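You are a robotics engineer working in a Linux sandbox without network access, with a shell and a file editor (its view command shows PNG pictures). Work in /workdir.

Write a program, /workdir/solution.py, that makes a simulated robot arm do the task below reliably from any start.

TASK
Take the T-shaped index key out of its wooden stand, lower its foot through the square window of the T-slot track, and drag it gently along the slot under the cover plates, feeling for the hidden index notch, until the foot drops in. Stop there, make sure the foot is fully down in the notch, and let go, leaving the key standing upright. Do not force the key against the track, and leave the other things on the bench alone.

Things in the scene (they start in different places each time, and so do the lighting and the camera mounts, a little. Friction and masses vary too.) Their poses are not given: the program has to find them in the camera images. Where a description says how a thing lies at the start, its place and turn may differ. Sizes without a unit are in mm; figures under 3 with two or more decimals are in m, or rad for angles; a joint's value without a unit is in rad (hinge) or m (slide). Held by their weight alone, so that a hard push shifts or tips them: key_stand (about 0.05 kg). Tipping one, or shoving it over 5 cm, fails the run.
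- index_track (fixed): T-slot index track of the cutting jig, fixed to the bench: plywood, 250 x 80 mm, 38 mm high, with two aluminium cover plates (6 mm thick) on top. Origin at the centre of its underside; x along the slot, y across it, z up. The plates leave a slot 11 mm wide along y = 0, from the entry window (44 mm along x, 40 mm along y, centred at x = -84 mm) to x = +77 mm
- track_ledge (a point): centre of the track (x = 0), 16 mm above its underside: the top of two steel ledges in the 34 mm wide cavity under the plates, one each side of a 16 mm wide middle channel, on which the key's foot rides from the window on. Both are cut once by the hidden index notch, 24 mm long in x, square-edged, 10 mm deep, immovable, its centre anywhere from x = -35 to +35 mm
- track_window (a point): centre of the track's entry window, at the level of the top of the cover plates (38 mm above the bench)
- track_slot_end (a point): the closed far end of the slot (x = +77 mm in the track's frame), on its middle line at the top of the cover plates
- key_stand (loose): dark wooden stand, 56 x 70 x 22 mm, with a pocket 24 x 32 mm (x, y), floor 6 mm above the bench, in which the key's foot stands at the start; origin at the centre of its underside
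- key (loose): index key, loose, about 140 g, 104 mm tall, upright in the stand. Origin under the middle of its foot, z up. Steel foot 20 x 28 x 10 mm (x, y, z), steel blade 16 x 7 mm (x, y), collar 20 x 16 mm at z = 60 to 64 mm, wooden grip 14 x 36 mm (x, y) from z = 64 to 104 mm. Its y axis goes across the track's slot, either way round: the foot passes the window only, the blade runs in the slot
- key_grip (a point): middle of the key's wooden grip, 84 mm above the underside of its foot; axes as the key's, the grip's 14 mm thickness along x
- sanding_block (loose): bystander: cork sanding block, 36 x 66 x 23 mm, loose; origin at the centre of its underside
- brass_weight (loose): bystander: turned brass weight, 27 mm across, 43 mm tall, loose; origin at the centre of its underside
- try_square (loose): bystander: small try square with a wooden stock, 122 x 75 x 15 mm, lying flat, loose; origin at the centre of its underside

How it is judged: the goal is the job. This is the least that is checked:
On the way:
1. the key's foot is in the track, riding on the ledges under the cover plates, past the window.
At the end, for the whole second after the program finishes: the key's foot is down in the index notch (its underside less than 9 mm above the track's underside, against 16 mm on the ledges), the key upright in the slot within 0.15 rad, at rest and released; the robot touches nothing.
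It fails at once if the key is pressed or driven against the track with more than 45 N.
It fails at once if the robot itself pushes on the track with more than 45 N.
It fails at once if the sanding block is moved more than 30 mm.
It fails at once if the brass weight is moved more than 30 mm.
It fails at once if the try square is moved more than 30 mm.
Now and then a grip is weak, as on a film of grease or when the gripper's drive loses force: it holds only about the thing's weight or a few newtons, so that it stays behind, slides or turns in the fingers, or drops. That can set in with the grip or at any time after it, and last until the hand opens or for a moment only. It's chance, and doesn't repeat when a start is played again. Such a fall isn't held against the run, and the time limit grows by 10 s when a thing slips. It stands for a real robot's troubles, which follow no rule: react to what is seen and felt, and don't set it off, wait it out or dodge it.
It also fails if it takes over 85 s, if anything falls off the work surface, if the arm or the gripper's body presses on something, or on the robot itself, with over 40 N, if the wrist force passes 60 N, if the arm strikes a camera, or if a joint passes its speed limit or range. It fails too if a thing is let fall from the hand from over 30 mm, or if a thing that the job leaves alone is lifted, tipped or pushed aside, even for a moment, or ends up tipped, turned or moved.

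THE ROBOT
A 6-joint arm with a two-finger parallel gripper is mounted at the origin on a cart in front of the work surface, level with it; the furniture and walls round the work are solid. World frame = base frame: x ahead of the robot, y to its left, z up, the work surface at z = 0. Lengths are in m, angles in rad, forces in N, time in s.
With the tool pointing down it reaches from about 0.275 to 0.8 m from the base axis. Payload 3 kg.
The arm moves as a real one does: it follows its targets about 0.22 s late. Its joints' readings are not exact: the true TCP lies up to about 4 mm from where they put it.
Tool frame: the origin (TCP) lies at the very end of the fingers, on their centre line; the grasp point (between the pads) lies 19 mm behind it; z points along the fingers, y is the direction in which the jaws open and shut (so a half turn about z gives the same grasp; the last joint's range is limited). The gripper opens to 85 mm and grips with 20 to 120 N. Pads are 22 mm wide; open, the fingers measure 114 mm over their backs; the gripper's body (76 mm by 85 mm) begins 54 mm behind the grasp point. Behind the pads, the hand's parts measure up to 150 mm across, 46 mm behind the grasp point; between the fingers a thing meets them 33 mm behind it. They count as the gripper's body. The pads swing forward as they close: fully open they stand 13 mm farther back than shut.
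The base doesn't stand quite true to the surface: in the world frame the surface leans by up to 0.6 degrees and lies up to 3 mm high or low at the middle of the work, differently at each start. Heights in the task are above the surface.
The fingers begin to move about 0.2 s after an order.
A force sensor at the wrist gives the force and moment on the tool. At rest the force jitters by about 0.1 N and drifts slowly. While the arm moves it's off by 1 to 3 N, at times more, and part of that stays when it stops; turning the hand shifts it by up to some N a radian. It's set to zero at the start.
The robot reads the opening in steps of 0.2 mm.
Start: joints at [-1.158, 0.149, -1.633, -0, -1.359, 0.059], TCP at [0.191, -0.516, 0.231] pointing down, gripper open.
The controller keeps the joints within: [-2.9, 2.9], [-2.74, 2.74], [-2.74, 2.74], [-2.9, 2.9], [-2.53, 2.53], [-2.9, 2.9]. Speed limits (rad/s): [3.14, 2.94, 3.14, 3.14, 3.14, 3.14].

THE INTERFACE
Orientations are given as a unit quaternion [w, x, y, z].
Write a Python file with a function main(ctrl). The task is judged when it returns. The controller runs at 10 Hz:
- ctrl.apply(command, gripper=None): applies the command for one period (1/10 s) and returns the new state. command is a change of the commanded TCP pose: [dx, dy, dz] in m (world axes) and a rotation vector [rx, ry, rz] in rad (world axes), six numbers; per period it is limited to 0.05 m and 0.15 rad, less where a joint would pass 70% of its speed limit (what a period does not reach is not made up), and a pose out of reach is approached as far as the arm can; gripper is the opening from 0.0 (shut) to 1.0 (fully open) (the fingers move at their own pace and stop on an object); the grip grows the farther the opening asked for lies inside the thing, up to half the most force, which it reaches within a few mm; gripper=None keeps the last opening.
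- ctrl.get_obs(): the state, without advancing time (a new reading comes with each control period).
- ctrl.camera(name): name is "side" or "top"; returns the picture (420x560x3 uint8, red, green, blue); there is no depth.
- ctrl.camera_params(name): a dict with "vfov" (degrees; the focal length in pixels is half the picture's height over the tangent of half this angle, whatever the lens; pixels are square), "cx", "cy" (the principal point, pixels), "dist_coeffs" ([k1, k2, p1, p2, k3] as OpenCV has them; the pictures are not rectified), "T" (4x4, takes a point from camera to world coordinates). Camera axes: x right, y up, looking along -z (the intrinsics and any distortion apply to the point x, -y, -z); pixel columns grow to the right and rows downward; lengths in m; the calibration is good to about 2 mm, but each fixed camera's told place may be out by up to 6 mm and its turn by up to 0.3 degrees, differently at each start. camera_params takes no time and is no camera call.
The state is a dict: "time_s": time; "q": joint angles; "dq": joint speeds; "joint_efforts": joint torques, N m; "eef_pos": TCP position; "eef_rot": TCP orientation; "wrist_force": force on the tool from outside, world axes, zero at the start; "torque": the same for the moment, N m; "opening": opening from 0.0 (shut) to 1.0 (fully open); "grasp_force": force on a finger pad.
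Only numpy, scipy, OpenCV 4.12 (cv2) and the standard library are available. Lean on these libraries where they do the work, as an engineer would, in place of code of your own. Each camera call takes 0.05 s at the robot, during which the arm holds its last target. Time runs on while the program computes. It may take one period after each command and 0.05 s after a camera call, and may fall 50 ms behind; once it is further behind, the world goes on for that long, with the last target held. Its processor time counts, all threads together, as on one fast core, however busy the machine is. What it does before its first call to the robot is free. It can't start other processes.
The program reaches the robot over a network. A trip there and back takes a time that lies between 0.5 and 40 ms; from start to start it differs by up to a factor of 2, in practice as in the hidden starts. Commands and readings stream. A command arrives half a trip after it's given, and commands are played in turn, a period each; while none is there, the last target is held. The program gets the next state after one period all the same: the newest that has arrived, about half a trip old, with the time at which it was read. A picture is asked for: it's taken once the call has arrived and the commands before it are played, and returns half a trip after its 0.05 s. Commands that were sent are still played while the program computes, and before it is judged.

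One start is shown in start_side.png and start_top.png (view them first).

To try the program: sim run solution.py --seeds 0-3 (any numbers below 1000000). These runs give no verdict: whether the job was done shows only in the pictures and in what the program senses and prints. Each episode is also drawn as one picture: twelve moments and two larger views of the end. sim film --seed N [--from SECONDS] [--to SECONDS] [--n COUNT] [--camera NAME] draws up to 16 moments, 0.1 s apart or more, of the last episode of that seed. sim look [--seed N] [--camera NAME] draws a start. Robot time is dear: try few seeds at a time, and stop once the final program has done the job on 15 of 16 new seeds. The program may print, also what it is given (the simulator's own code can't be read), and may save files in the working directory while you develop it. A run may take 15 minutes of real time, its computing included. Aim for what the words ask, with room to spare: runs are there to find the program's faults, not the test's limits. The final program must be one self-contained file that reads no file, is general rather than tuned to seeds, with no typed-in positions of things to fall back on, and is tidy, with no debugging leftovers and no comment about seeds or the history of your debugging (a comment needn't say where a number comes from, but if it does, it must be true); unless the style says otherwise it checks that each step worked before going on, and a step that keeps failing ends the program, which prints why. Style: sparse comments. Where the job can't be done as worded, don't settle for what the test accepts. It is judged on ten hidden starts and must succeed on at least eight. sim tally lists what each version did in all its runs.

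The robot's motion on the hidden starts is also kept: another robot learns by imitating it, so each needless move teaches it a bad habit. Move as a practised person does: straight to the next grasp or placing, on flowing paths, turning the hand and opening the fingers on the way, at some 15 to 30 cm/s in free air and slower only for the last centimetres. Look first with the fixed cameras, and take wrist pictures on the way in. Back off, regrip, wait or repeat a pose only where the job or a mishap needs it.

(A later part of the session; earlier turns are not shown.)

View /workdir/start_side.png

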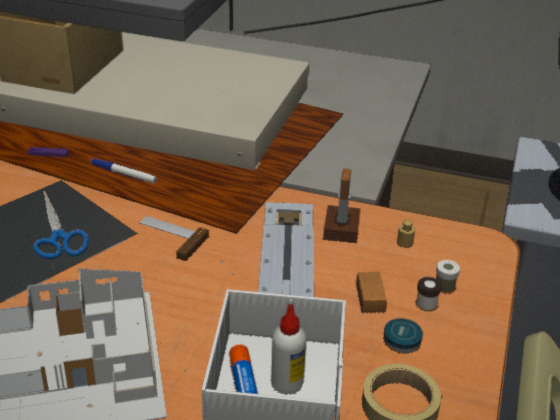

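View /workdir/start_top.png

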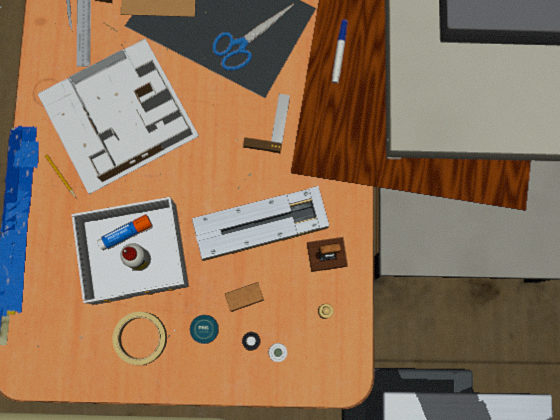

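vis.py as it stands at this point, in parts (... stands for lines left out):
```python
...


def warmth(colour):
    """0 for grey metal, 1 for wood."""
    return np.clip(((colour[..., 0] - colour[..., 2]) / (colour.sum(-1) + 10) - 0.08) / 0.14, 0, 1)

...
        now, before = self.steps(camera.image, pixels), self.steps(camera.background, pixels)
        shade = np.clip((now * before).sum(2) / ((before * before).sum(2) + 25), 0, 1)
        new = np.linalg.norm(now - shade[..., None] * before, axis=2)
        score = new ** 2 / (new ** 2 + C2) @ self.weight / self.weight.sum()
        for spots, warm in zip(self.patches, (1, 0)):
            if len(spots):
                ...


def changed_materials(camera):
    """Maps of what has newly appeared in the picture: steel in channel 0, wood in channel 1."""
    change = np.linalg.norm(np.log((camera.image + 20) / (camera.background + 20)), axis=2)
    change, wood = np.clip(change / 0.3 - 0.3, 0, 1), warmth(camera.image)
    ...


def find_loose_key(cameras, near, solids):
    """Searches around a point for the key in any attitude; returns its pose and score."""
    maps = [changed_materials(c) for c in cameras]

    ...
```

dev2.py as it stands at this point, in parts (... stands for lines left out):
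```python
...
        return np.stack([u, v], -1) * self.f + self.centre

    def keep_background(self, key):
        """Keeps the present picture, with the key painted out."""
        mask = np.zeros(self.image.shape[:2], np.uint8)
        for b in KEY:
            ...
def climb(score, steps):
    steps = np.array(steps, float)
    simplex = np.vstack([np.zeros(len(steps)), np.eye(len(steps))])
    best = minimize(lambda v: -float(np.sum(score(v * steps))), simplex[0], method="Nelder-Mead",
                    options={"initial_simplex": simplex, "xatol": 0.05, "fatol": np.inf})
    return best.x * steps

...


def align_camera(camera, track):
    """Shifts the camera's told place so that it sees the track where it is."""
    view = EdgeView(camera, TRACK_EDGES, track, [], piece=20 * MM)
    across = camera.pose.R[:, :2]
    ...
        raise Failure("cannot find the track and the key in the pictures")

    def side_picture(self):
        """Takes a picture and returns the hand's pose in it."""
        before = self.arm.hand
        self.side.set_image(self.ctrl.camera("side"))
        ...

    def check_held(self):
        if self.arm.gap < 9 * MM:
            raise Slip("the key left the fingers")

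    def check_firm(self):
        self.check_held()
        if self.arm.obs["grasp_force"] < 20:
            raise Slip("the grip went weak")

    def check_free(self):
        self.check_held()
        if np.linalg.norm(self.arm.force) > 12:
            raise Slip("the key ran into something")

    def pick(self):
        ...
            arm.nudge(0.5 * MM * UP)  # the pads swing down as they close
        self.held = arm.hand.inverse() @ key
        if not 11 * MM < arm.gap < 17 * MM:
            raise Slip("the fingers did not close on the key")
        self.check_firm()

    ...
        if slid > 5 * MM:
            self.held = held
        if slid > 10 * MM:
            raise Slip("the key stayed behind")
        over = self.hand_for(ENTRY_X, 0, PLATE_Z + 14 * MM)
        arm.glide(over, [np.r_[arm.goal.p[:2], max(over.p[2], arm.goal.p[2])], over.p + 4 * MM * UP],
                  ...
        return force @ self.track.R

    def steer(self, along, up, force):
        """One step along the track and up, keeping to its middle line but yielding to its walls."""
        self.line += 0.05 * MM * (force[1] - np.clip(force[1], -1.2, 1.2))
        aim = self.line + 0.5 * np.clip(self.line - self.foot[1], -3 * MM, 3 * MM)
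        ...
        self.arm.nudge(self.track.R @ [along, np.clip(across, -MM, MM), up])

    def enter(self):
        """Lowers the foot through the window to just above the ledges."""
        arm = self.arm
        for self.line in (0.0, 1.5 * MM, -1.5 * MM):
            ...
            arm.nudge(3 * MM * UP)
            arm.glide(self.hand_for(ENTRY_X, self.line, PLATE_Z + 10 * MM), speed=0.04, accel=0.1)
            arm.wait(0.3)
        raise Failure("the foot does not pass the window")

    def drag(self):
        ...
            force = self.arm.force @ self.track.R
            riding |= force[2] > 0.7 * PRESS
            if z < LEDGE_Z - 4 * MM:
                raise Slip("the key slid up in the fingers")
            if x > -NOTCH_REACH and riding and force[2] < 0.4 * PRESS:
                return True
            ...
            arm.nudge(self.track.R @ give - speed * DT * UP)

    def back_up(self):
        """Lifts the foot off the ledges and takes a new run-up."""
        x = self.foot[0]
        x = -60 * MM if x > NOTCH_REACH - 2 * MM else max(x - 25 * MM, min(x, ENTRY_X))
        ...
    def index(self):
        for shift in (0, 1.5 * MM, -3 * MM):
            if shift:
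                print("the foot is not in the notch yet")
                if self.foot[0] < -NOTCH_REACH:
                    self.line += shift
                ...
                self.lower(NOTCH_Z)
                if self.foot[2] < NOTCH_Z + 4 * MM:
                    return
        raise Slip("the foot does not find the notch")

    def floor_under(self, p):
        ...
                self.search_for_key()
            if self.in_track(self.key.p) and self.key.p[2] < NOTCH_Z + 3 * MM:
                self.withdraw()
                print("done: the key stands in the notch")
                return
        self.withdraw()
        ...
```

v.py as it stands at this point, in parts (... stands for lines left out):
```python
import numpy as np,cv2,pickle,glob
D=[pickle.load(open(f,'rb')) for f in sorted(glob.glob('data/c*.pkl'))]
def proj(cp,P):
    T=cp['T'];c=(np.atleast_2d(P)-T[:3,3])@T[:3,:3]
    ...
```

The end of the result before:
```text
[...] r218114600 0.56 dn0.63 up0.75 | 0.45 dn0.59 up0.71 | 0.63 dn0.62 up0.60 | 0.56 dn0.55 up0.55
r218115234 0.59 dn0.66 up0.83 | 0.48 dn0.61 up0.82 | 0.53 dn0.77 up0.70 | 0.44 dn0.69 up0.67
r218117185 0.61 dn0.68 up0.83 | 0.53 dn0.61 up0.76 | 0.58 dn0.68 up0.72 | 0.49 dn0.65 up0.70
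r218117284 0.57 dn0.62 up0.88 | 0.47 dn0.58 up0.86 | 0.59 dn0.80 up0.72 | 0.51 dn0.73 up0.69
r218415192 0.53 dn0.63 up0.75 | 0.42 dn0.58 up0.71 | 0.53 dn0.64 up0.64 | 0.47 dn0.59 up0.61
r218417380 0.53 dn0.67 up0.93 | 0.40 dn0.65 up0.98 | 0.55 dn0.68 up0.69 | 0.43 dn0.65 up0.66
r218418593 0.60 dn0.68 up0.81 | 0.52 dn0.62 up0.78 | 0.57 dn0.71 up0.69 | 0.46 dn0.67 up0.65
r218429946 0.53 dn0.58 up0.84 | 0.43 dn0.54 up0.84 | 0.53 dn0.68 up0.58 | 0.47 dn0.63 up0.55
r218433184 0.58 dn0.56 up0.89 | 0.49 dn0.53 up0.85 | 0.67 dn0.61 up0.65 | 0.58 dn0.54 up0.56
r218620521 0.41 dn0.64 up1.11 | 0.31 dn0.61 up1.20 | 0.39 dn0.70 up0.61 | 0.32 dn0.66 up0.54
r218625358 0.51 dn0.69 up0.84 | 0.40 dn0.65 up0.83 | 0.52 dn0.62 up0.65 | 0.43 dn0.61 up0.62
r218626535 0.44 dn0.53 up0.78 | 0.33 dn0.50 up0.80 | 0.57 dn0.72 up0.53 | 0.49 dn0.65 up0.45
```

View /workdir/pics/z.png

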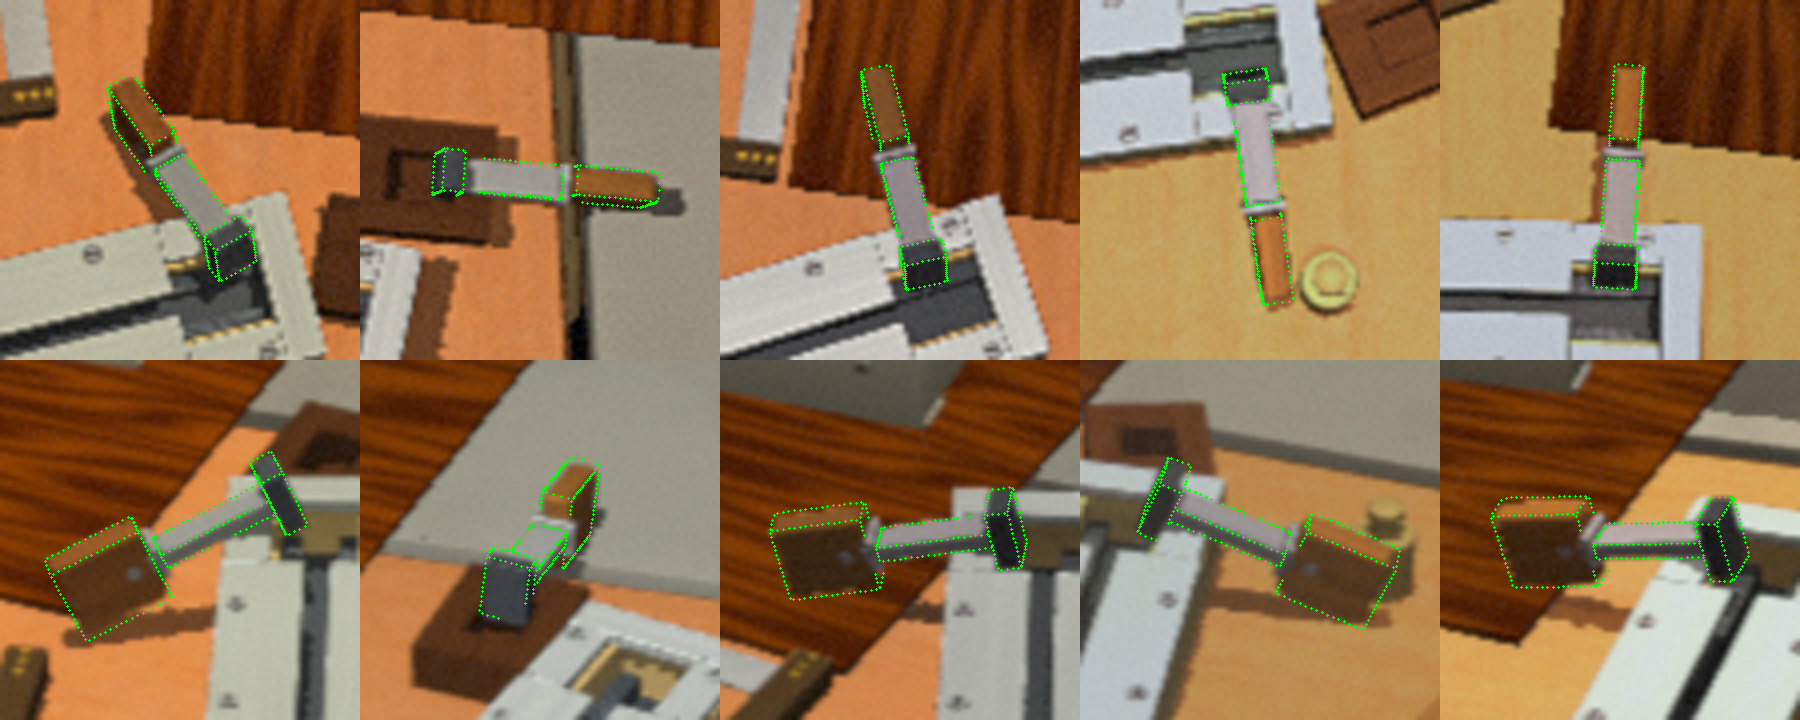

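```bash
cd /workdir; sed -i 's/(new \*\* 2 + C2)/(new ** 2 + 64)/; /^C2 = /d' vis.py; (cat vis.py ctl.py; cat <<'E'
def main(ctrl):
    j=Job(ctrl);j.survey();j.pick();a=j.arm
    out=[]
    for g in [11,12,12.5,13,13.3,13.6,13.8,14.0,14.2,14.4,15,14.4,14.2,14,13.8,13.6,13.3,13]:
        a.wait(.4,gap=g*MM);out.append((g,round(a.gap*1e3,1),round(a.obs['grasp_force'],1)))
    print(out)
E
) > e2.py; sim run e2.py --seeds 1
```

```text
seed 1: ran (13.83 s, 0.18 s of it while the program computed)
  peaks (forces smoothed over 0.04 s; joint_speed as a share of its limit): {'wrist_N': 4.79, 'joint_speed': 0.24}
  printed:
    stand 6.511016310400297
    hand [ 1.5 -0.8  0. ] [6.71945205]
    [(11, 13.2, 59.0), (12, 13.2, 53.3), (12.5, 13.2, 52.9), (13, 13.2, 48.4), (13.3, 13.4, 32.9), (13.6, 13.6, 17.3), (13.8, 13.9, 6.8), (14.0, 14.1, 0.1), (14.2, 14.1, 0.1), (14.4, 14.3, 0.1), (15, 15.0, 0.0), (14.4, 14.3, 0.1), (14.2, 14.1, 0.1), (14, 14.1, 0.1), (13.8, 13.9, 3.7), (13.6, 13.9, 9.2), (13.3, 13.6, 17.3), (13, 13.6, 25.5)]
seed 1 drawn, picture: /workdir/pics/film_34_1.png
1 run
```

```bash
cd /workdir; cat > solution.py <<'E'
"""Puts the index key into the T-slot track and seats it in the hidden notch.

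Positions are in the top camera's frame: the side camera is aligned to it on the track,
and the robot on its fingers as the side camera sees them.
"""
import itertools

import cv2
import numpy as np
from scipy.interpolate import BPoly
from scipy.optimize import minimize
from scipy.spatial.transform import Rotation

cv2.setNumThreads(1)
MM, DT = 1e-3, 0.1
UP = np.array([0.0, 0.0, 1.0])

PLATE_Z, LEDGE_Z, NOTCH_Z, POCKET_Z = 38 * MM, 16 * MM, 6 * MM, 6 * MM
ENTRY_X, HOVER_Z, NOTCH_REACH = -88 * MM, 19.5 * MM, 43 * MM
MAX_GAP, OPEN_GAP = 85 * MM, 47 * MM
GRASP_Z = 73 * MM  # fingertips above the key's underside
PRESS, FIRM_GRIP, LIGHT_GRIP = 6.0, 40.0, 2.0  # N
KEY_SEEN = 0.27


class Failure(Exception):
    """Ends the program."""


class Mishap(Exception):
    """Calls for letting go and gripping anew."""


# ---- Geometry

class Pose:
    def __init__(self, p, R=np.eye(3)):
        self.p, self.R = np.array(p, float), R

    def __call__(self, local):
        return np.asarray(local) @ self.R.T + self.p

    def __matmul__(self, other):
        return Pose(self(other.p), self.R @ other.R)

    def local(self, world):
        return (np.asarray(world) - self.p) @ self.R

    def inverse(self):
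        return Pose(-self.p @ self.R, self.R.T)

    def moved(self, shift):
        return Pose(self.p + shift, self.R)

    def raised(self, height):
        return self.moved(height * UP)

    def turned(self, rotvec, about):
        R = Rotation.from_rotvec(rotvec).as_matrix()
        return Pose(about + R @ (self.p - about), R @ self.R)


def rot_z(angle):
    c, s = np.cos(angle), np.sin(angle)
    return np.array([[c, -s, 0], [s, c, 0], [0, 0, 1]])


def heading(v):
    return np.arctan2(v[1], v[0])


def pointing_down(jaws):
    """The hand's orientation with its jaws along the given heading."""
    return rot_z(jaws + np.pi / 2) @ np.diag([1, -1, -1])


def offsets(half_x, half_y, step=1.5 * MM):
    nx, ny = round(half_x / step), round(half_y / step)
    return np.mgrid[-nx:nx + 1, -ny:ny + 1, 0:1].reshape(3, -1).T * step


def excess(value, limit):
    return value - np.clip(value, -limit, limit)


def box(sx, sy, z0, z1, x=0, y=0):
    return np.array([[x - sx / 2, y - sy / 2, z0], [x + sx / 2, y + sy / 2, z1]]) * MM


def box_edges(b):
    corners = itertools.product((0, 1), repeat=3)
    return [(b[i, range(3)], b[j, range(3)]) for i, j in itertools.combinations(corners, 2)
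            if np.abs(np.subtract(i, j)).sum() == 1]


def outline(points, z):
    corners = np.c_[points, np.full(len(points), z)] * MM
    return list(zip(corners, np.roll(corners, -1, 0)))


def face_spots(b):
    ticks = [np.linspace(lo + 1.5 * MM, hi - 1.5 * MM, round((hi - lo) / (4 * MM))) for lo, hi in b.T]
    return np.array([p for i in range(3) for p in itertools.product(*ticks[:i], b[:, i], *ticks[i + 1:])])


def fingers(gap):
    swing = 13 * (gap / MAX_GAP) ** 2.3
    half = gap / MM / 2
    return [b for s in (-1, 1) for b in (box(22, 7.5, -37 - swing, -swing, y=s * (half + 3.75)),
                                         box(14, 5.5, -37 - swing, -3 - swing, y=s * (half + 10.25)))]


def hidden(points, eye, solids):
    result = np.zeros(points.shape[:-1], bool)
    for pose, b in solids:
        start = pose.local(points)
        ray = pose.local(eye) - start + 1e-12
        t0, t1 = (b[0] + 0.1 * MM - start) / ray, (b[1] - 0.1 * MM - start) / ray
        result |= np.maximum(np.minimum(t0, t1).max(-1), 0) < np.maximum(t0, t1).min(-1)
    return result


KEY = FOOT, BLADE, COLLAR, GRIP = box(20, 28, 0, 10), box(16, 7, 10, 60), box(20, 16, 60, 64), box(14, 36, 64, 104)
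KEY_EDGES = box_edges(FOOT) + box_edges(BLADE) + box_edges(GRIP)
WOOD_SPOTS, STEEL_SPOTS = face_spots(GRIP), np.vstack([face_spots(b) for b in (FOOT, BLADE, COLLAR)])
STAND = [b for s in (-1, 1) for b in (box(16, 70, 0, 22, x=20 * s), box(56, 19, 0, 22, y=25.5 * s))]
STAND_EDGES = box_edges(box(56, 70, 0, 22)) + outline([(-12, -16), (12, -16), (12, 16), (-12, 16)], 22)
TRACK = [box(19, 80, 0, 38, x=-115.5), box(48, 80, 0, 38, x=101)] + [
    b for s in (-1, 1) for b in (box(250, 23, 0, 32, y=28.5 * s), box(44, 20, 32, 38, -84, 30 * s),
                                 box(139, 34.5, 32, 38, 7.5, 22.75 * s))]
TRACK_EDGES = (outline([(-125, -40), (125, -40), (125, 40), (-125, 40)], 38)
               + outline([(-106, -20), (-62, -20), (-62, -5.5), (77, -5.5),
                          (77, 5.5), (-62, 5.5), (-62, 20), (-106, 20)], 38))
KNUCKLES = box(34, 90, -110, -45)


def placed(pose, boxes):
    return [(pose, b) for b in boxes]


# ---- Vision

def sample(image, pixels):
    return cv2.remap(image, np.float32(pixels), None, cv2.INTER_LINEAR, borderMode=cv2.BORDER_REPLICATE)


def warmth(colour):
    """0 for grey metal, 1 for wood."""
    return np.clip(((colour[..., 0] - colour[..., 2]) / (colour.sum(-1) + 10) - 0.08) / 0.14, 0, 1)


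class Camera:
    def __init__(self, ctrl, name):
        params = ctrl.camera_params(name)
        T = np.array(params["T"])
        self.ctrl, self.name = ctrl, name
        self.pose = Pose(T[:3, 3], T[:3, :3] * [1, -1, -1])
        self.focal = 210 / np.tan(np.radians(params["vfov"]) / 2)
        self.centre = np.array([params["cx"], params["cy"]])
        self.dist = params["dist_coeffs"]
        self.image = self.background = None

    def shoot(self):
        self.image = cv2.GaussianBlur(np.float32(self.ctrl.camera(self.name)), (0, 0), 0.6)

    def keep_background(self, key):
        """Keeps the present picture, with the key painted out."""
        mask = np.zeros(self.image.shape[:2], np.uint8)
        for b in KEY:
            corners = self.project(key(list(itertools.product(*b.T))))
            cv2.fillConvexPoly(mask, cv2.convexHull(np.int32(corners.round())), 1)
        mask = cv2.dilate(mask, np.ones((5, 5)))
        self.background = np.float32(cv2.inpaint(np.uint8(self.image), mask, 3, cv2.INPAINT_TELEA))

    def project(self, points):
        # cv2.projectPoints also builds the Jacobian, which is too slow for the searches.
        c = self.pose.local(points)
        x, y = c[..., 0] / c[..., 2], c[..., 1] / c[..., 2]
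        k1, k2, p1, p2, k3 = self.dist
        r2 = x * x + y * y
        k = 1 + r2 * (k1 + r2 * (k2 + r2 * k3))
        u = x * k + 2 * p1 * x * y + p2 * (r2 + 2 * x * x)
        v = y * k + 2 * p2 * x * y + p1 * (r2 + 2 * y * y)
        return np.stack([u, v], -1) * self.focal + self.centre

    def plan_view(self, centre, half, z, step):
        ticks = np.arange(-half, half, step)
        x, y = np.meshgrid(centre[0] + ticks, centre[1] + ticks)
        grid = np.stack([x, y, np.full_like(x, z)], -1)
        return sample(self.image, self.project(grid)), grid

    def shifts(self, wide, tall):
        return offsets(wide, tall) @ self.pose.R.T

    def likeliest_move(self, shift, axes, spread):
        """The likeliest move in space that looks like shift, given its spread along the axes."""
        across = self.pose.R[:, :2]
        prior = axes @ np.diag(np.square(spread)) @ axes.T
        return prior @ across @ np.linalg.solve(across.T @ prior @ across, across.T @ shift)

    def new_materials(self):
        """Maps of what has newly appeared in the picture: steel in channel 0, wood in channel 1."""
        change = np.linalg.norm(np.log((self.image + 20) / (self.background + 20)), axis=2)
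        change, wood = np.clip(change / 0.3 - 0.3, 0, 1), warmth(self.image)
        maps = np.dstack([change * (1 - wood), change * wood])
        return cv2.GaussianBlur(maps, (0, 0), 1.5) - 0.7 * cv2.blur(maps, (25, 25))


class EdgeView:
    """The edges of a model that one camera sees, cut into pieces of four points."""

    def __init__(self, camera, edges, pose, solids=(), piece=10 * MM):
        pieces = []
        for a, b in edges:
            n = max(1, round(np.linalg.norm(b - a) / piece))
            pieces.append(a + ((np.arange(4 * n) + 0.5) / (4 * n)).reshape(n, 4, 1) * (b - a))
        points = np.concatenate(pieces)
        points = points[~hidden(pose(points), camera.pose.p, solids).any(1)]
        pixels = camera.project(pose(points))
        along = pixels[:, -1] - pixels[:, 0]
        self.weight = np.linalg.norm(along, axis=1) + 1e-9
        self.normal = np.repeat(along[:, ::-1] * [1, -1] / self.weight[:, None], 4, 0)
        self.camera, self.points = camera, points.reshape(-1, 3)

    def pixels(self, points, p, R):
        return self.camera.project(points @ R.T + np.atleast_2d(p)[:, None])

    def steps(self, image, pixels):
        step = sample(image, pixels + 0.7 * self.normal) - sample(image, pixels - 0.7 * self.normal)
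        return (step[:, 0::4] + step[:, 1::4] + step[:, 2::4] + step[:, 3::4]) / 4

    def score(self, p, R):
        """Mean edge contrast for a batch of positions p, all with the rotation R."""
        if not len(self.points):
            return np.zeros(len(np.atleast_2d(p)))
        contrast = np.linalg.norm(self.steps(self.camera.image, self.pixels(self.points, p, R)), axis=2)
        return np.sqrt(contrast + 4) @ self.weight / self.weight.sum()


class KeyView(EdgeView):
    """Scores the key from 0 to 1 by the edges that the background lacks and by its materials."""

    def __init__(self, camera, key, solids):
        solids = solids + placed(key, KEY)
        super().__init__(camera, KEY_EDGES, key, solids, piece=8 * MM)
        self.weight *= np.where(self.points[0::4, 2] == self.points[1::4, 2], 2, 1)
        self.patches = [p[~hidden(key(p), camera.pose.p, solids)] for p in (STEEL_SPOTS, WOOD_SPOTS)]

    def score(self, p, R):
        if len(self.weight) < 4:
            return np.zeros(len(np.atleast_2d(p)))
        camera, pixels = self.camera, self.pixels(self.points, p, R)
        now, before = self.steps(camera.image, pixels), self.steps(camera.background, pixels)
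        shade = np.clip((now * before).sum(2) / ((before * before).sum(2) + 25), 0, 1)
        new = np.square(now - shade[..., None] * before).sum(2)
        score = new / (new + 64) @ self.weight / self.weight.sum()
        for wood, spots in enumerate(self.patches):
            if len(spots):
                score *= 1 - 0.8 * abs(warmth(sample(camera.image, self.pixels(spots, p, R))) - wood).mean(1)
        return score


def climb(pose, score, move, steps):
    """Maximises score(p, R) over the poses move(pose, d)."""
    def cost(v):
        trial = move(pose, v * steps)
        return -score(trial.p, trial.R)[0]

    simplex = np.vstack([np.zeros(len(steps)), np.eye(len(steps))])
    best = minimize(cost, simplex[0], method="Nelder-Mead",
                    options={"initial_simplex": simplex, "xatol": 0.05, "fatol": np.inf})
    return move(pose, best.x * steps), -best.fun


def best_place(score, pose, shifts):
    scores = score(pose.p + shifts, pose.R)
    return pose.moved(shifts[scores.argmax()]), scores.max()


def best(fits):
    return max(fits, key=lambda fit: fit[1], default=(None, 0))


def joint_score(views):
    weights = [view.weight.sum() for view in views]
    return lambda p, R: np.average([view.score(p, R) for view in views], 0, weights)


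def fit_on_bench(views, pose, half, turns):
    score = joint_score(views)
    pose, _ = best(best_place(score, pose.turned(a * UP, pose.p), offsets(half, half)) for a in turns)
    return climb(pose, score, lambda q, d: q.turned(d[2] * UP, q.p).moved([d[0], d[1], 0]), [MM, MM, 0.02])


def fit_across_sight(view, pose, wide=0.0, tall=0.0):
    across = view.camera.pose.R[:, :2]
    pose, _ = best_place(view.score, pose, view.camera.shifts(wide, tall))
    return climb(pose, view.score, lambda q, d: q.moved(across @ d), [MM, MM])


def find_track(top):
    axis = top.pose.R[:, 2]
    view, grid = top.plan_view(top.pose.p - axis * top.pose.p[2] / axis[2], 0.4, PLATE_Z, 2 * MM)
    high, low = view.max(2), view.min(2)
    for colourful, dim in itertools.product((0.25, 0.15, 0.35), (0.5, 0.75)):
        metal = np.uint8((high - low < colourful * high) & (high > dim * np.percentile(high, 90)))
        for operation in cv2.MORPH_OPEN, cv2.MORPH_CLOSE:
            metal = cv2.morphologyEx(metal, operation, np.ones((3, 3)))
        guesses = []
        for contour in cv2.findContours(metal, cv2.RETR_LIST, cv2.CHAIN_APPROX_SIMPLE)[0]:
            (u, v), (w, h), angle = cv2.minAreaRect(contour)
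            if abs(2 * max(w, h) - 250) < 25 and abs(2 * min(w, h) - 80) < 15:
                yaw = np.radians(angle + 90 * (h > w))
                guesses += [Pose(grid[round(v), round(u)] * [1, 1, 0], rot_z(yaw + a)) for a in (0, np.pi)]
        track, contrast = best(fit_on_bench([EdgeView(top, TRACK_EDGES, g)], g, 6 * MM, [0]) for g in guesses)
        if contrast > 7.5:
            return track
    raise Failure("cannot find the track in the top picture")


def align_camera(camera, track):
    """Shifts the camera's told place so that it sees the track where it is."""
    seen, _ = fit_across_sight(EdgeView(camera, TRACK_EDGES, track, piece=20 * MM), track, 27 * MM, 27 * MM)
    camera.pose = camera.pose.moved(track.p - seen.p)


def find_stand(top, side, track):
    """Finds the stand with the key in it."""
    edges = STAND_EDGES + [(a + POCKET_Z * UP, b + POCKET_Z * UP) for a, b in box_edges(BLADE) + box_edges(GRIP)]

    def fit(stand, half, turns):
        solids = placed(stand, STAND) + placed(stand.raised(POCKET_Z), KEY) + placed(track, TRACK)
        return fit_on_bench([EdgeView(c, edges, stand, solids) for c in (top, side)], stand, half, turns)

    view, grid = top.plan_view(track.p, 0.3, 22 * MM, 3 * MM)
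    red, blue = view[..., 0], view[..., 2]
    dark_wood = np.clip(1 - red / np.percentile(red, 70), 0, 0.5) * (blue < 0.75 * red)
    x, y = np.meshgrid(*[np.arange(-20, 21) * 3.0] * 2)
    yaws, maps = np.arange(0, np.pi, np.pi / 18), []
    for c, s in zip(np.cos(yaws), np.sin(yaws)):
        margin = np.maximum(abs(c * x + s * y) - 28, abs(c * y - s * x) - 35)
        rim, around = (margin < 0) & (margin > -12), (margin > 0) & (margin < 9)
        maps.append(cv2.filter2D(dark_wood, -1, rim / rim.sum() - around / around.sum()))
    match, yaw = np.max(maps, 0), yaws[np.argmax(maps, 0)]
    fits = []
    while len(fits) < 2 or (len(fits) < 10 and best(fits)[1] < 5.5):
        u, v = cv2.minMaxLoc(match)[3]
        fits.append(fit(Pose(grid[v, u] * [1, 1, 0], rot_z(yaw[v, u])), 7.5 * MM, np.arange(-2, 3) * 0.08))
        cv2.circle(match, (u, v), 4, -1, -1)
    stand, contrast = fit(best(fits)[0], 0, [0])
    if contrast < 4.8:
        raise Failure("cannot find the key in its stand")
    return stand


def find_loose_key(cameras, near, solids):
    """Searches around a point for the key in any attitude; returns its pose and score."""
    maps = [c.new_materials() for c in cameras]

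    def support(points, channel):
        return sum(sample(m, c.project(points))[..., channel] for c, m in zip(cameras, maps))

    def score_near(key):
        views = [KeyView(c, key, solids) for c in cameras]
        return lambda p, R: np.mean([view.score(p, R) for view in views], 0)

    def polish(key):
        return climb(key, score_near(key), lambda q, d: q.turned(q.R @ d[3:], q(50 * MM * UP)).moved(d[:3]),
                     [2 * MM] * 3 + [0.06, 0.06, 0.2])

    blades = np.array([offsets(0.16, 0.16, 4 * MM) + [*near[:2], z] for z in np.arange(6, 85, 5) * MM])
    blades = blades.reshape(-1, 3)[np.argsort(-support(blades, 0).ravel())[:500]]
    n = np.arange(400)
    rise = 1 - 1.6 * n / len(n)
    axes = np.c_[np.c_[np.cos(2.4 * n), np.sin(2.4 * n)] * np.sqrt(1 - rise ** 2)[:, None], rise]
    table = sum(support(blades[:, None] + (z - 40) * MM * axes, int(z > 64))
                for z in (4, 16, 28, 40, 52, 60, 68, 78, 88, 100))
    jitter, guesses = np.mgrid[-1:2, -1:2, -2:3].reshape(3, -1).T * 2.5 * MM, []
    for _ in range(8):
        i, j = np.unravel_index(table.argmax(), table.shape)
        table[np.ix_(np.linalg.norm(blades - blades[i], axis=1) < 9 * MM, axes @ axes[j] > 0.97)] = -np.inf
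        R = Rotation.align_vectors([axes[j]], [UP])[0].as_matrix()
        for spin in np.arange(0, np.pi, np.pi / 6):
            key = Pose(blades[i] - 40 * MM * axes[j], R @ rot_z(spin))
            guesses.append(best_place(score_near(key), key, jitter @ key.R.T))
    guesses.sort(key=lambda guess: -guess[1])
    return polish(best(polish(key) for key, _ in guesses[:4])[0])


# ---- Motion

class Arm:
    def __init__(self, ctrl):
        self.ctrl, self.obs = ctrl, ctrl.get_obs()
        self.offset, self.bias = np.zeros(3), np.zeros(3)
        self.goal, self.speed = self.hand, 0.0

    @property
    def hand(self):
        R = Rotation.from_quat(np.roll(self.obs["eef_rot"], -1)).as_matrix()
        return Pose(self.obs["eef_pos"] + self.offset, R)

    @property
    def gap(self):
        return self.obs["opening"] * MAX_GAP

    @property
    def force(self):
        return self.obs["wrist_force"] - self.bias

    def tare(self):
        self.bias = np.array(self.obs["wrist_force"])

    def recalibrate(self, shift):
        self.offset, self.goal = self.offset + shift, self.goal.moved(shift)

    def step(self, goal, gap=None):
        move = goal.p - self.goal.p
        turn = Rotation.from_matrix(goal.R @ self.goal.R.T).as_rotvec()
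        self.obs = self.ctrl.apply(np.r_[move, turn], None if gap is None else gap / MAX_GAP)
        self.goal, self.speed = goal, np.linalg.norm(move) / DT

    def nudge(self, move, gap=None):
        self.step(self.goal.moved(move), gap)

    def wait(self, seconds, gap=None):
        for _ in range(round(seconds / DT)):
            self.step(self.goal, gap)

    def turn_to(self, goal):
        """The shortest turn to goal, and about where it leaves the last joint."""
        turn = Rotation.from_matrix(goal.R @ self.goal.R.T).as_rotvec()
        return turn, self.obs["q"][5] + heading(goal.p) - heading(self.goal.p) - turn[2]

    def path(self, goal, via=(), speed=0.28, accel=0.5, end_speed=0.0):
        """One pose per period along a Bezier curve with via as its inner control points."""
        start = self.goal
        curve = BPoly(np.array([start.p, *via, goal.p])[:, None], [0, 1])(np.linspace(0, 1, 200))
        s = np.r_[0, np.cumsum(np.linalg.norm(np.diff(curve, axis=0), axis=1) + 1e-9)]
        v = np.sqrt(np.minimum(self.speed ** 2 + 2 * accel * s, end_speed ** 2 + 2 * accel * (s[-1] - s)))
        v = np.minimum(v, speed)
        t = np.r_[0, np.cumsum(2 * np.diff(s) / (v[1:] + v[:-1]))]
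        turn, wrist = self.turn_to(goal)
        if abs(wrist) > 2.8 and abs(turn[2]) > 1:
            turn *= 1 - 2 * np.pi / np.linalg.norm(turn)
        n = max(1, round(t[-1] / DT), int(np.ceil(1.5 * np.linalg.norm(turn) / 0.14)))
        return [Pose([np.interp(u * t[-1], t, c) for c in curve.T],
                     Rotation.from_rotvec(turn * u * u * (3 - 2 * u)).as_matrix() @ start.R)
                for u in np.arange(1, n + 1) / n]

    def glide(self, goal, via=(), gap=None, watch=None, **pace):
        for pose in self.path(goal, via, **pace):
            self.step(pose, gap)
            if watch:
                watch()


# ---- The job

class Job:
    def __init__(self, ctrl):
        self.ctrl, self.arm = ctrl, Arm(ctrl)
        self.top, self.side = Camera(ctrl, "top"), Camera(ctrl, "side")
        self.start = self.arm.hand
        self.track = self.stand = None
        self.key = None  # its pose while it is not held
        self.held = None  # its pose in the hand
        self.shifted = False  # whether it is held otherwise than it was gripped
        self.line = 0.0  # where across the track the foot is steered
        self.calibrated = False

    @property
    def foot(self):
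        return self.track.local((self.arm.hand @ self.held).p)

    @property
    def foot_goal(self):
        return self.track.local((self.arm.goal @ self.held).p)

    def hand_for(self, x, z):
        return self.track @ Pose([x, self.line, z]) @ self.held.inverse()

    def in_track(self, p):
        x, y, _ = self.track.local(p)
        return abs(y) < 8 * MM and -100 * MM < x < 75 * MM

    def in_pocket(self, p):
        return np.linalg.norm((p - self.stand.p)[:2]) < 10 * MM

    def solids(self, hand):
        return (placed(hand, fingers(self.arm.gap) + [KNUCKLES])
                + placed(self.track, TRACK) + placed(self.stand, STAND))

    def check_held(self):
        if self.arm.gap < 9 * MM:
            raise Mishap("the key left the fingers")

    def check_firm(self):
        self.check_held()
        if self.arm.obs["grasp_force"] < FIRM_GRIP:
            raise Mishap("the grip went weak")

    def check_free(self):
        self.check_held()
        if np.linalg.norm(self.arm.force) > 12:
            raise Mishap("the key ran into something")

    def felt(self):
        """The contact force in the track's axes; follows the sensor's drift while there is none."""
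        force = self.arm.force
        if np.linalg.norm(force) < 1.2:
            self.arm.bias += 0.15 * force
        return force @ self.track.R

    def survey(self):
        self.top.shoot()
        self.side.shoot()
        self.track = find_track(self.top)
        align_camera(self.side, self.track)
        self.stand = find_stand(self.top, self.side, self.track)
        self.key = self.stand.raised(POCKET_Z)
        self.top.keep_background(self.key)
        self.side.keep_background(self.key)

    def side_picture(self):
        """Takes a picture and returns the hand's pose in it."""
        before = self.arm.hand
        self.side.shoot()
        self.arm.obs = self.ctrl.get_obs()
        return self.arm.hand.moved((before.p - self.arm.hand.p) / 2)

    def calibrate_hand(self):
        for _ in range(3):
            hand, parts = self.side_picture(), fingers(self.arm.gap)
            edges = [e for b in parts for e in box_edges(b) if max(e[0][2], e[1][2]) > -20 * MM]
            view = EdgeView(self.side, edges, hand, placed(hand, parts))
            seen, contrast = fit_across_sight(view, hand, 21 * MM, 18 * MM)
            if contrast > 4.3:
                self.arm.recalibrate(self.side.likeliest_move(seen.p - hand.p, np.eye(3), [4, 4, 2.5]))
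                self.calibrated = True
                return
            self.arm.wait(0.2)
        raise Failure("cannot see the fingers in the side picture")

    def see_held_key(self, wide):
        """The key's pose in the hand as the side camera sees it, and whether it has slid or turned."""
        hand, side = self.side_picture(), self.side
        key, solids, pads = hand @ self.held, self.solids(hand), hand(-15 * MM * UP)
        shifts = side.shifts(wide, 24 * MM)
        shifts = shifts[shifts[:, 2] < 4 * MM]

        def fit(roll):
            guess = key.turned(roll * hand.R[:, 1], pads)
            return best_place(KeyView(side, guess, solids).score, guess, shifts)

        seen, score = fit(0)
        shifted = (seen.p - key.p)[2] < -5 * MM or score < KEY_SEEN or self.shifted
        if shifted:
            seen, score = best(fit(roll) for roll in np.linspace(-0.8, 0.8, 17))
            if score < KEY_SEEN:
                raise Mishap("the key is not to be seen in the hand")
            seen, _ = climb(seen, KeyView(side, seen, solids).score,
                            lambda q, d: q.turned(d[2] * hand.R[:, 1], pads).moved(side.pose.R[:, :2] @ d[:2]),
                            [MM, MM, 0.03])
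        seen, _ = fit_across_sight(EdgeView(side, KEY_EDGES, seen, solids + placed(seen, KEY)), seen)
        gripped = key.local(pads)
        shift = seen(gripped) - pads
        move = side.likeliest_move(shift, hand.R, [4, 3, 30 if shifted else 1])
        return hand.inverse() @ seen.moved(move - shift), shifted

    def approach(self, grasp, height, gap):
        above = grasp.raised(height)
        self.arm.glide(above, [above.p + 0.11 * UP + 0.15 * (self.arm.goal.p - above.p), above.p + 0.07 * UP],
                       end_speed=0.04, gap=gap)

    def pick(self):
        arm, along = self.arm, heading(self.track.R[:, 0])
        key = self.key if self.key.R[:, 0] @ self.track.R[:, 0] > 0 else self.key.turned(np.pi * UP, self.key.p)
        flip = min((0, np.pi), key=lambda a: abs(arm.turn_to(Pose(self.track.p, pointing_down(along + a)))[1]))
        grasp = Pose(key(GRASP_Z * UP), pointing_down(heading(key.R[:, 0]) + flip))
        if np.linalg.norm((grasp.p - arm.goal.p)[:2]) > 0.1:
            self.approach(grasp, 45 * MM, OPEN_GAP)
        elif abs(arm.goal.local(grasp.p)[1]) > 10 * MM or grasp.R[:, 1] @ arm.goal.R[:, 1] < 0.95:
            self.withdraw()
            arm.glide(grasp.raised(55 * MM), gap=OPEN_GAP)
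        if not self.calibrated:
            self.calibrate_hand()
        arm.glide(grasp, [grasp.p + UP * (arm.goal.p - grasp.p)[2] / 2], speed=0.08, accel=0.25)
        arm.wait(0.1)
        arm.tare()
        arm.wait(0.2, gap=0)
        for _ in range(4):
            arm.nudge(0.5 * MM * UP)  # the pads swing down as they close
        self.held, self.shifted, self.line = arm.hand.inverse() @ key, False, 0.0
        if not 11 * MM < arm.gap < 17 * MM:
            raise Mishap("the fingers did not close on the key")
        self.check_firm()

    def lift(self):
        def watch():
            self.check_free()
            if self.foot[2] - self.key.p[2] < 12 * MM:
                self.check_firm()

        rise = max(PLATE_Z + 4 * MM - self.foot[2], 15 * MM)
        self.arm.glide(self.arm.goal.raised(rise), speed=0.07, accel=0.07, end_speed=0.07, watch=watch)
        held, self.shifted = self.see_held_key(6 * MM)
        if self.shifted:
            self.held = held
            if self.foot[2] - self.key.p[2] < 14 * MM:
                raise Mishap("the key stayed behind")

    def carry(self, over=None):
        arm, over = self.arm, over or self.hand_for(ENTRY_X, PLATE_Z + 14 * MM)
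        arm.glide(over, [np.r_[arm.goal.p[:2], max(over.p[2], arm.goal.p[2])], over.p + 4 * MM * UP],
                  speed=0.18, watch=self.check_free)
        for _ in range(2):
            arm.nudge(-MM * UP)

    def line_up(self):
        for _ in range(3):
            before = self.held
            self.held, self.shifted = self.see_held_key(12 * MM)
            aligned = np.linalg.norm(self.arm.turn_to(self.hand_for(ENTRY_X, PLATE_Z))[0]) < 0.06
            if not self.shifted or (aligned and np.linalg.norm(self.held.p - before.p) < 5 * MM):
                x = np.clip(self.foot[0], ENTRY_X - 2 * MM, ENTRY_X + 5 * MM)
                self.arm.glide(self.hand_for(x, PLATE_Z + 2 * MM), speed=0.025, accel=0.1, end_speed=0.01,
                               watch=self.check_free)
                return
            self.carry()
        raise Mishap("the key keeps moving in the fingers")

    def steer(self, along, up, force):
        """One step along the track and up, keeping to its middle line but yielding to its walls."""
        self.line += 0.05 * MM * excess(force[1], 1.2)
        aim = self.line + 0.5 * np.clip(self.line - self.foot[1], -3 * MM, 3 * MM)
        self.arm.nudge(self.track.R @ [along, np.clip(aim - self.foot_goal[1], -MM, MM), up])

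    def enter(self):
        """Lowers the foot through the window to just above the ledges."""
        for line in 0.0, 1.5 * MM, -1.5 * MM:
            self.line = line
            self.line_up()
            self.arm.tare()
            while (force := self.felt())[2] < 4:
                self.check_held()
                if self.foot_goal[2] < HOVER_Z:
                    if self.shifted:
                        raise Mishap("the key sits askew in the fingers")
                    return
                self.steer(0.2 * MM, -1.1 * MM, force)
            print("the foot stopped short of the ledges")
            self.arm.nudge(3 * MM * UP)
            self.arm.glide(self.hand_for(ENTRY_X, PLATE_Z + 12 * MM), speed=0.04, accel=0.1, watch=self.check_held)
            self.arm.wait(0.3)
        raise Failure("the foot does not pass the window")

    def drag(self):
        """Drags the foot along the ledges; True if it drops or is stopped where the notch may be.

        It lands on them already moving, because joints that reverse in contact press hard.
        """
        speed, riding = 0.002, False
        while self.foot[0] < NOTCH_REACH:
            self.check_firm()
            x, _, z = self.foot
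            force = self.arm.force @ self.track.R
            riding |= force[2] > 0.7 * PRESS
            if z < LEDGE_Z - 4 * MM:
                raise Mishap("the key slid up in the fingers")
            if x > -NOTCH_REACH and riding and force[2] < 0.4 * PRESS:
                return True
            if force[0] < -5 - 0.5 * abs(force[2]):
                self.arm.nudge(-3 * MM * self.track.R[:, 0])
                return x > -NOTCH_REACH
            speed = min(speed + 0.003, 0.016 if x < -NOTCH_REACH - 5 * MM else 0.01)
            self.steer(speed * DT, (0.025 if riding else 0.04) * MM * (force[2] - PRESS), force)
        return False

    def lower(self, floor):
        """Lowers the key until it bears on something, yielding to sideways forces."""
        speed = 0.003
        while self.foot[2] > floor - 3 * MM and self.arm.gap > 9 * MM:
            force = self.felt()
            if force[2] > 4 + 0.5 * np.linalg.norm(force[:2]) or np.linalg.norm(force) > 20:
                break
            speed = min(speed + 0.001, 0.009 if self.foot[2] > floor + 4 * MM else 0.004)
            self.arm.nudge(self.track.R @ [*(0.04 * MM * excess(force[:2], 1.5)), -speed * DT])

    def back_up(self):
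        """Lifts the foot off the ledges and takes a new run-up."""
        x = self.foot[0]
        start = -60 * MM if x > NOTCH_REACH - 2 * MM else max(x - 25 * MM, min(x, ENTRY_X))
        self.arm.glide(self.hand_for(start, HOVER_Z), [self.hand_for(x, HOVER_Z).p] * 2,
                       speed=0.02, accel=0.03, watch=self.check_free)

    def index(self):
        for sidestep in 0, 1.5 * MM, -3 * MM:
            if sidestep:
                print("the foot is not in the notch yet")
                if self.foot[0] < -NOTCH_REACH:
                    self.line += sidestep
                self.back_up()
            if self.drag():
                self.lower(NOTCH_Z)
                if self.foot[2] < NOTCH_Z + 3 * MM:
                    return
        raise Mishap("the foot does not find the notch")

    def let_go(self):
        self.key = self.arm.hand @ self.held
        self.arm.nudge(MM * UP, gap=max(OPEN_GAP, self.arm.gap + 24 * MM))
        self.arm.wait(0.3)

    def withdraw(self):
        rise = self.key.p[2] + 0.135 - self.arm.goal.p[2]
        if rise > 5 * MM:
            self.arm.glide(self.arm.goal.raised(rise), speed=0.15)
            self.arm.wait(0.2)

    def set_down(self):
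        arm, p = self.arm, (self.arm.hand @ self.held).p
        if arm.force[2] > 12:
            arm.step(arm.hand)
        floor = LEDGE_Z if self.in_track(p) else POCKET_Z if self.in_pocket(p) else None
        if floor is not None and p[2] > floor + 2 * MM:
            self.lower(floor)

    def see_standing_key(self):
        """Looks for the key upright in the track or the pocket, where the hand left it."""
        x, _, z = self.track.local(self.key.p)
        if self.in_track(self.key.p):
            heights = (LEDGE_Z, NOTCH_Z) if abs(x) < NOTCH_REACH else (LEDGE_Z,)
            guesses, shifts = [self.track @ Pose([x, 0, h]) for h in heights], offsets(3 * MM, 2 * MM, MM)
        elif self.in_pocket(self.key.p):
            guesses, shifts = [Pose([*self.key.p[:2], POCKET_Z], self.stand.R)], offsets(6 * MM, 6 * MM)
        else:
            return None
        solids = self.solids(self.side_picture())
        fits = [best_place(KeyView(self.side, g, solids).score, g, shifts @ g.R.T) for g in guesses]
        key, score = max(fits, key=lambda fit: fit[1] * (1.1 if abs(fit[0].p[2] - z) < 3 * MM else 1))
        return key if score > KEY_SEEN else None

    def search_for_key(self):
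        """Swings the arm out of the top camera's view and looks with both cameras."""
        arm = self.arm
        swing = 0.7 * np.sign(heading(self.start.p) - heading(arm.goal.p))
        high = np.r_[arm.goal.p[:2], max(self.start.p[2], arm.goal.p[2])]
        aside = Pose(high, pointing_down(heading(arm.goal.R[:, 1]))).turned(swing * UP, np.zeros(3))
        arm.glide(aside, [high, high])
        for _ in range(2):
            arm.wait(0.3)
            self.top.shoot()
            self.side.shoot()
            key, score = find_loose_key([self.top, self.side], self.key.p, self.solids(arm.hand))
            if score > 0.4:
                return key
        raise Failure("the key is lost from sight")

    def stand_up(self):
        """Pinches a toppled key's grip lightly and swings it up about its foot."""
        arm, key = self.arm, self.key
        across = np.argmin(abs(key.R[2, :2]))
        width, height = np.diff(GRIP, axis=0)[0, [across, 1 - across]]
        pivot, jaws = key(90 * MM * UP), heading(key.R[:, across])
        below = min(12 * MM, height / 2 - 3 * MM) * UP
        grasp = min((Pose(pivot - below, pointing_down(jaws + a)) for a in (0, np.pi)),
                    key=lambda g: abs(arm.turn_to(g)[1]))
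        self.approach(grasp, 45 * MM, width + 16 * MM)
        arm.tare()
        for pose in arm.path(grasp, speed=0.015):
            arm.step(pose)
            if arm.force[2] > 5:
                arm.step(arm.hand.raised(2 * MM))
                break
        gap = width + 0.3 * MM
        arm.wait(0.5, gap)

        def pinch(pose):
            nonlocal gap
            force = arm.obs["grasp_force"]
            gap += -0.04 * MM if force < 0.3 else np.clip(0.008 * (force - LIGHT_GRIP), -0.03, 0.1) * MM
            arm.step(pose, gap)

        for _ in range(40):
            pinch(arm.goal)
            if arm.obs["grasp_force"] > 0.8 * LIGHT_GRIP:
                break
        heel = min(key(list(itertools.product(*FOOT.T))), key=lambda corner: corner[2])
        upright = Pose([*key.p[:2], heel[2]], Rotation.align_vectors([UP], [key.R[:, 2]])[0].as_matrix() @ key.R)
        top = Pose(upright(90 * MM * UP) - below, grasp.R)
        bulge = 0.4 * np.linalg.norm(top.p - grasp.p)
        outward = key.R[:, 2] * [1, 1, 0]
        for pose in arm.path(top, [grasp.p + bulge * UP, top.p + bulge * outward], speed=0.06, accel=0.1):
            pinch(pose)
        for _ in range(3):
            pinch(top)
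        arm.wait(0.4, gap=0)
        if upright.R[:, across] @ grasp.R[:, 1] * (arm.goal.R[:, 1] @ self.track.R[:, 0]) < 0:
            upright = upright.turned(np.pi * UP, upright.p)
        self.held, self.shifted, self.line = arm.hand.inverse() @ upright, True, 0.0
        self.check_held()
        arm.tare()
        arm.glide(top.raised(max(PLATE_Z + 10 * MM - heel[2], 15 * MM)), speed=0.05, accel=0.1, end_speed=0.05,
                  watch=self.check_free)

    def show_key(self):
        """Carries the key over the window with the jaws along the track, so that its lean can be seen."""
        p, along = self.hand_for(ENTRY_X, PLATE_Z + 25 * MM).p, heading(self.track.R[:, 0])
        over = min((Pose(p, pointing_down(along + a)) for a in (0, np.pi)), key=lambda g: abs(self.arm.turn_to(g)[1]))
        if (over @ self.held).R[:, 0] @ self.track.R[:, 0] < -0.5:
            self.held = self.held @ Pose(np.zeros(3), rot_z(np.pi))
        self.carry(over)

    def attempt(self):
        if self.key.R[2, 2] < np.cos(0.2):
            self.stand_up()
            self.show_key()
            self.enter()
        elif self.in_track(self.key.p) and self.key.p[2] < PLATE_Z - 12 * MM:
            self.pick()
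            self.back_up()
        else:
            self.pick()
            self.lift()
            self.carry()
            self.enter()
        self.index()

    def run(self):
        self.survey()
        for _ in range(6):
            try:
                self.attempt()
            except Mishap as mishap:
                print(mishap)
                self.set_down()
                self.let_go()
            else:
                self.let_go()
                self.withdraw()
            self.key = self.see_standing_key() or self.search_for_key()
            if self.in_track(self.key.p) and self.key.p[2] < NOTCH_Z + 4 * MM and self.key.R[2, 2] > np.cos(0.15):
                self.withdraw()
                print("done: the key stands in the notch")
                return
        self.withdraw()
        raise Failure("the key is not in the notch after six grips")


def main(ctrl):
    try:
        Job(ctrl).run()
    except Failure as failure:
        print("stopped:", failure)
E
python3 - <<'E'
s=open('solution.py').read()
s=s.replace('''        if upright.R[:, across] @ grasp.R[:, 1] * (arm.goal.R[:, 1] @ self.track.R[:, 0]) < 0:
            upright = upright.turned(np.pi * UP, upright.p)
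''','')
open('solution.py','w').write(s)
s=open('rec.py').read()
s=s.replace("    class P:",'''    def spy(cls, name, show):
        f = getattr(cls, name)
        def g(self, *a):
            r = f(self, *a); print(name, show(self, r)); return r
        setattr(cls, name, g)
    fm = lambda k: 'None' if k is None else '%s z%s' % ((jobs[0].track.local(k.p) * 1e3).round(1), (jobs[0].track.R.T @ k.R[:, 2]).round(2))
    spy(Job, 'see_held_key', lambda j, r: fm(j.arm.hand @ j.held) + ' -> ' + fm(j.arm.hand @ r[0]) + ' ' + str(r[1]))
    spy(Job, 'see_standing_key', lambda j, r: fm(r)); spy(Job, 'search_for_key', lambda j, r: fm(r))
    spy(Job, 'calibrate_hand', lambda j, r: (j.arm.offset * 1e3).round(1)); spy(Job, 'index', lambda j, r: (j.foot * 1e3).round(1))
    class P:''')
open('rec.py','w').write(s)
E
cat > off.py <<'E'
import solution as S,numpy as np,pickle,glob,time,cv2
class C:
    def __init__(s,d): s.d=d
    def camera(s,n): return s.d[n][0]
    def camera_params(s,n): return s.d[n][1]
    def get_obs(s): return s.d['obs']
if __name__=='__main__':
  for f in sorted(glob.glob('data/c*.pkl')):
    j=S.Job(C(pickle.load(open(f,'rb'))));t=time.process_time();j.survey()
    print(j.track.p.round(4),round(np.degrees(S.heading(j.track.R[:,0])),1),j.stand.p.round(4),round(np.degrees(S.heading(j.stand.R[:,0]))%180,1),round(time.process_time()-t,2))
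E
OMP_NUM_THREADS=1 python3 off.py
(cat solution.py rec.py hook_drop.py; echo "PHASE='carry';AT=[2,4,6,8,10,13];DUR=5;GAP=14.3") > dev2.py; sim run dev2.py --seeds 1-3
```

```text
[0.4486 0.3951 0.    ] 103.1 [0.4865 0.2325 0.    ] 170.2 0.22
[0.4616 0.3977 0.    ] 104.0 [0.4273 0.2392 0.    ] 26.7 0.19
[0.4275 0.3813 0.    ] 75.9 [0.4784 0.2545 0.    ] 168.6 0.2
[0.4793 0.3458 0.    ] 107.1 [0.4399 0.2212 0.    ] 16.3 0.19
[0.4555 0.3919 0.    ] 102.5 [0.4075 0.259  0.    ] 22.6 0.18
[0.4729 0.3952 0.    ] 87.4 [0.3964 0.2457 0.    ] 163.9 0.18
[0.4723 0.3883 0.    ] 95.6 [0.4927 0.2247 0.    ] 21.3 0.18
[0.475  0.3946 0.    ] 82.4 [0.4975 0.2173 0.    ] 16.9 0.2
[0.494  0.3963 0.    ] 85.6 [0.495  0.2237 0.    ] 172.1 0.19
[0.4379 0.374  0.    ] 75.6 [0.4937 0.2191 0.    ] 24.9 0.18
[0.4551 0.3944 0.    ] 97.6 [0.4709 0.2244 0.    ] 165.1 0.18
seed 1: ran (18.84 s, 0.51 s of it while the program computed)
  peaks (forces smoothed over 0.04 s; joint_speed as a share of its limit): {'wrist_N': 7.71, 'joint_speed': 0.45}
  printed:
    data/r219110516.pkl
    4.0 calibrate_hand [-1.3 -0.9  0.3]
    6.4 see_held_key [-167.1    0.6   33.5] z[ 0. -0.  1.] -> [-167.3    3.2   33.4] z[ 0. -0.  1.] False
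    7.1 HOOK carry 8 [-0.13489639 -0.00176704  0.056778  ]
    8.2 the key is not to be seen in the hand
    8.7 see_standing_key [-85.3   1.   16. ] z[0. 0. 1.]
    16.1 index [-36.5   0.3   6. ]
    17.5 see_standing_key [-34.5   1.    6. ] z[0. 0. 1.]
    17.5 done: the key stands in the notch
seed 2: stopped at 85.00 s: out of time (85.0 s, 5.34 s of it while the program computed)
  peaks (forces smoothed over 0.04 s; joint_speed as a share of its limit): {'wrist_N': 20.68, 'joint_speed': 0.37}
seed 3: ran (78.98 s, 5.44 s of it while the program computed)
  peaks (forces smoothed over 0.04 s; joint_speed as a share of its limit): {'wrist_N': 17.07, 'joint_speed': 0.45}
  printed:
    data/r219164971.pkl
    3.8 calibrate_hand [ 1.9 -9.8  5.8]
    5.6 the grip went weak
    6.1 see_standing_key [-110.4   79.     6. ] z[0. 0. 1.]
    8.2 see_held_key [-111.8   79.9   32.2] z[ 0. -0.  1.] -> [-111.9   78.9   32.2] z[ 0. -0.  1.] False
    9.4 HOOK carry 13 [-0.09603936  0.02130381  0.05905461]
    10.4 see_held_key [-90.4  -1.4  56. ] z[-0.    0.01  1.  ] -> [-90.3  20.3  24.2] z[-0.   -0.2   0.98] True
    10.5 the key left the fingers
    10.9 see_standing_key None
    14.7 search_for_key [-75.4 -10.5  50.6] z[-0.21 -0.95 -0.23]
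    24.2 the key left the fingers
    24.6 see_standing_key None
    28.4 search_for_key [-73.7 -10.5  50.4] z[-0.21 -0.95 -0.23]
    37.9 the key left the fingers
    38.3 see_standing_key None
    42.0 search_for_key [-71.4 -10.8  49.6] z[-0.19 -0.95 -0.23]
    52.0 the key ran into something
    52.5 see_standing_key None
    56.1 search_for_key [-113.7   -4.3   54.7] z[ 0.13 -0.95 -0.3 ]
    68.1 see_held_key [-89.5   0.5  62.7] z[-0. -0.  1.] -> [-90.   42.2  71.4] z[ 0.01 -0.6   0.8 ] True
    69.5 see_held_key [-87.9  -0.8  53.7] z[-0.   -0.02  1.  ] -> [-87.7   2.1  53.3] z[-0.   -0.02  1.  ] True
    71.2 the foot stopped short of the ledges
    72.6 see_held_key [-86.4   0.6  50.1] z[0. 0. 1.] -> [-85.8  -1.4  47.7] z[-0.    0.01  1.  ] True
    75.0 the key sits askew in the fingers
    76.8 see_standing_key [-80.8   0.   16. ] z[0. 0. 1.]
    77.6 stopped: the key is not in the notch after six grips
seed 1 drawn, picture: /workdir/pics/film_37_1.png
seed 2 drawn, picture: /workdir/pics/film_37_2.png
seed 3 drawn, picture: /workdir/pics/film_37_3.png
3 run
```

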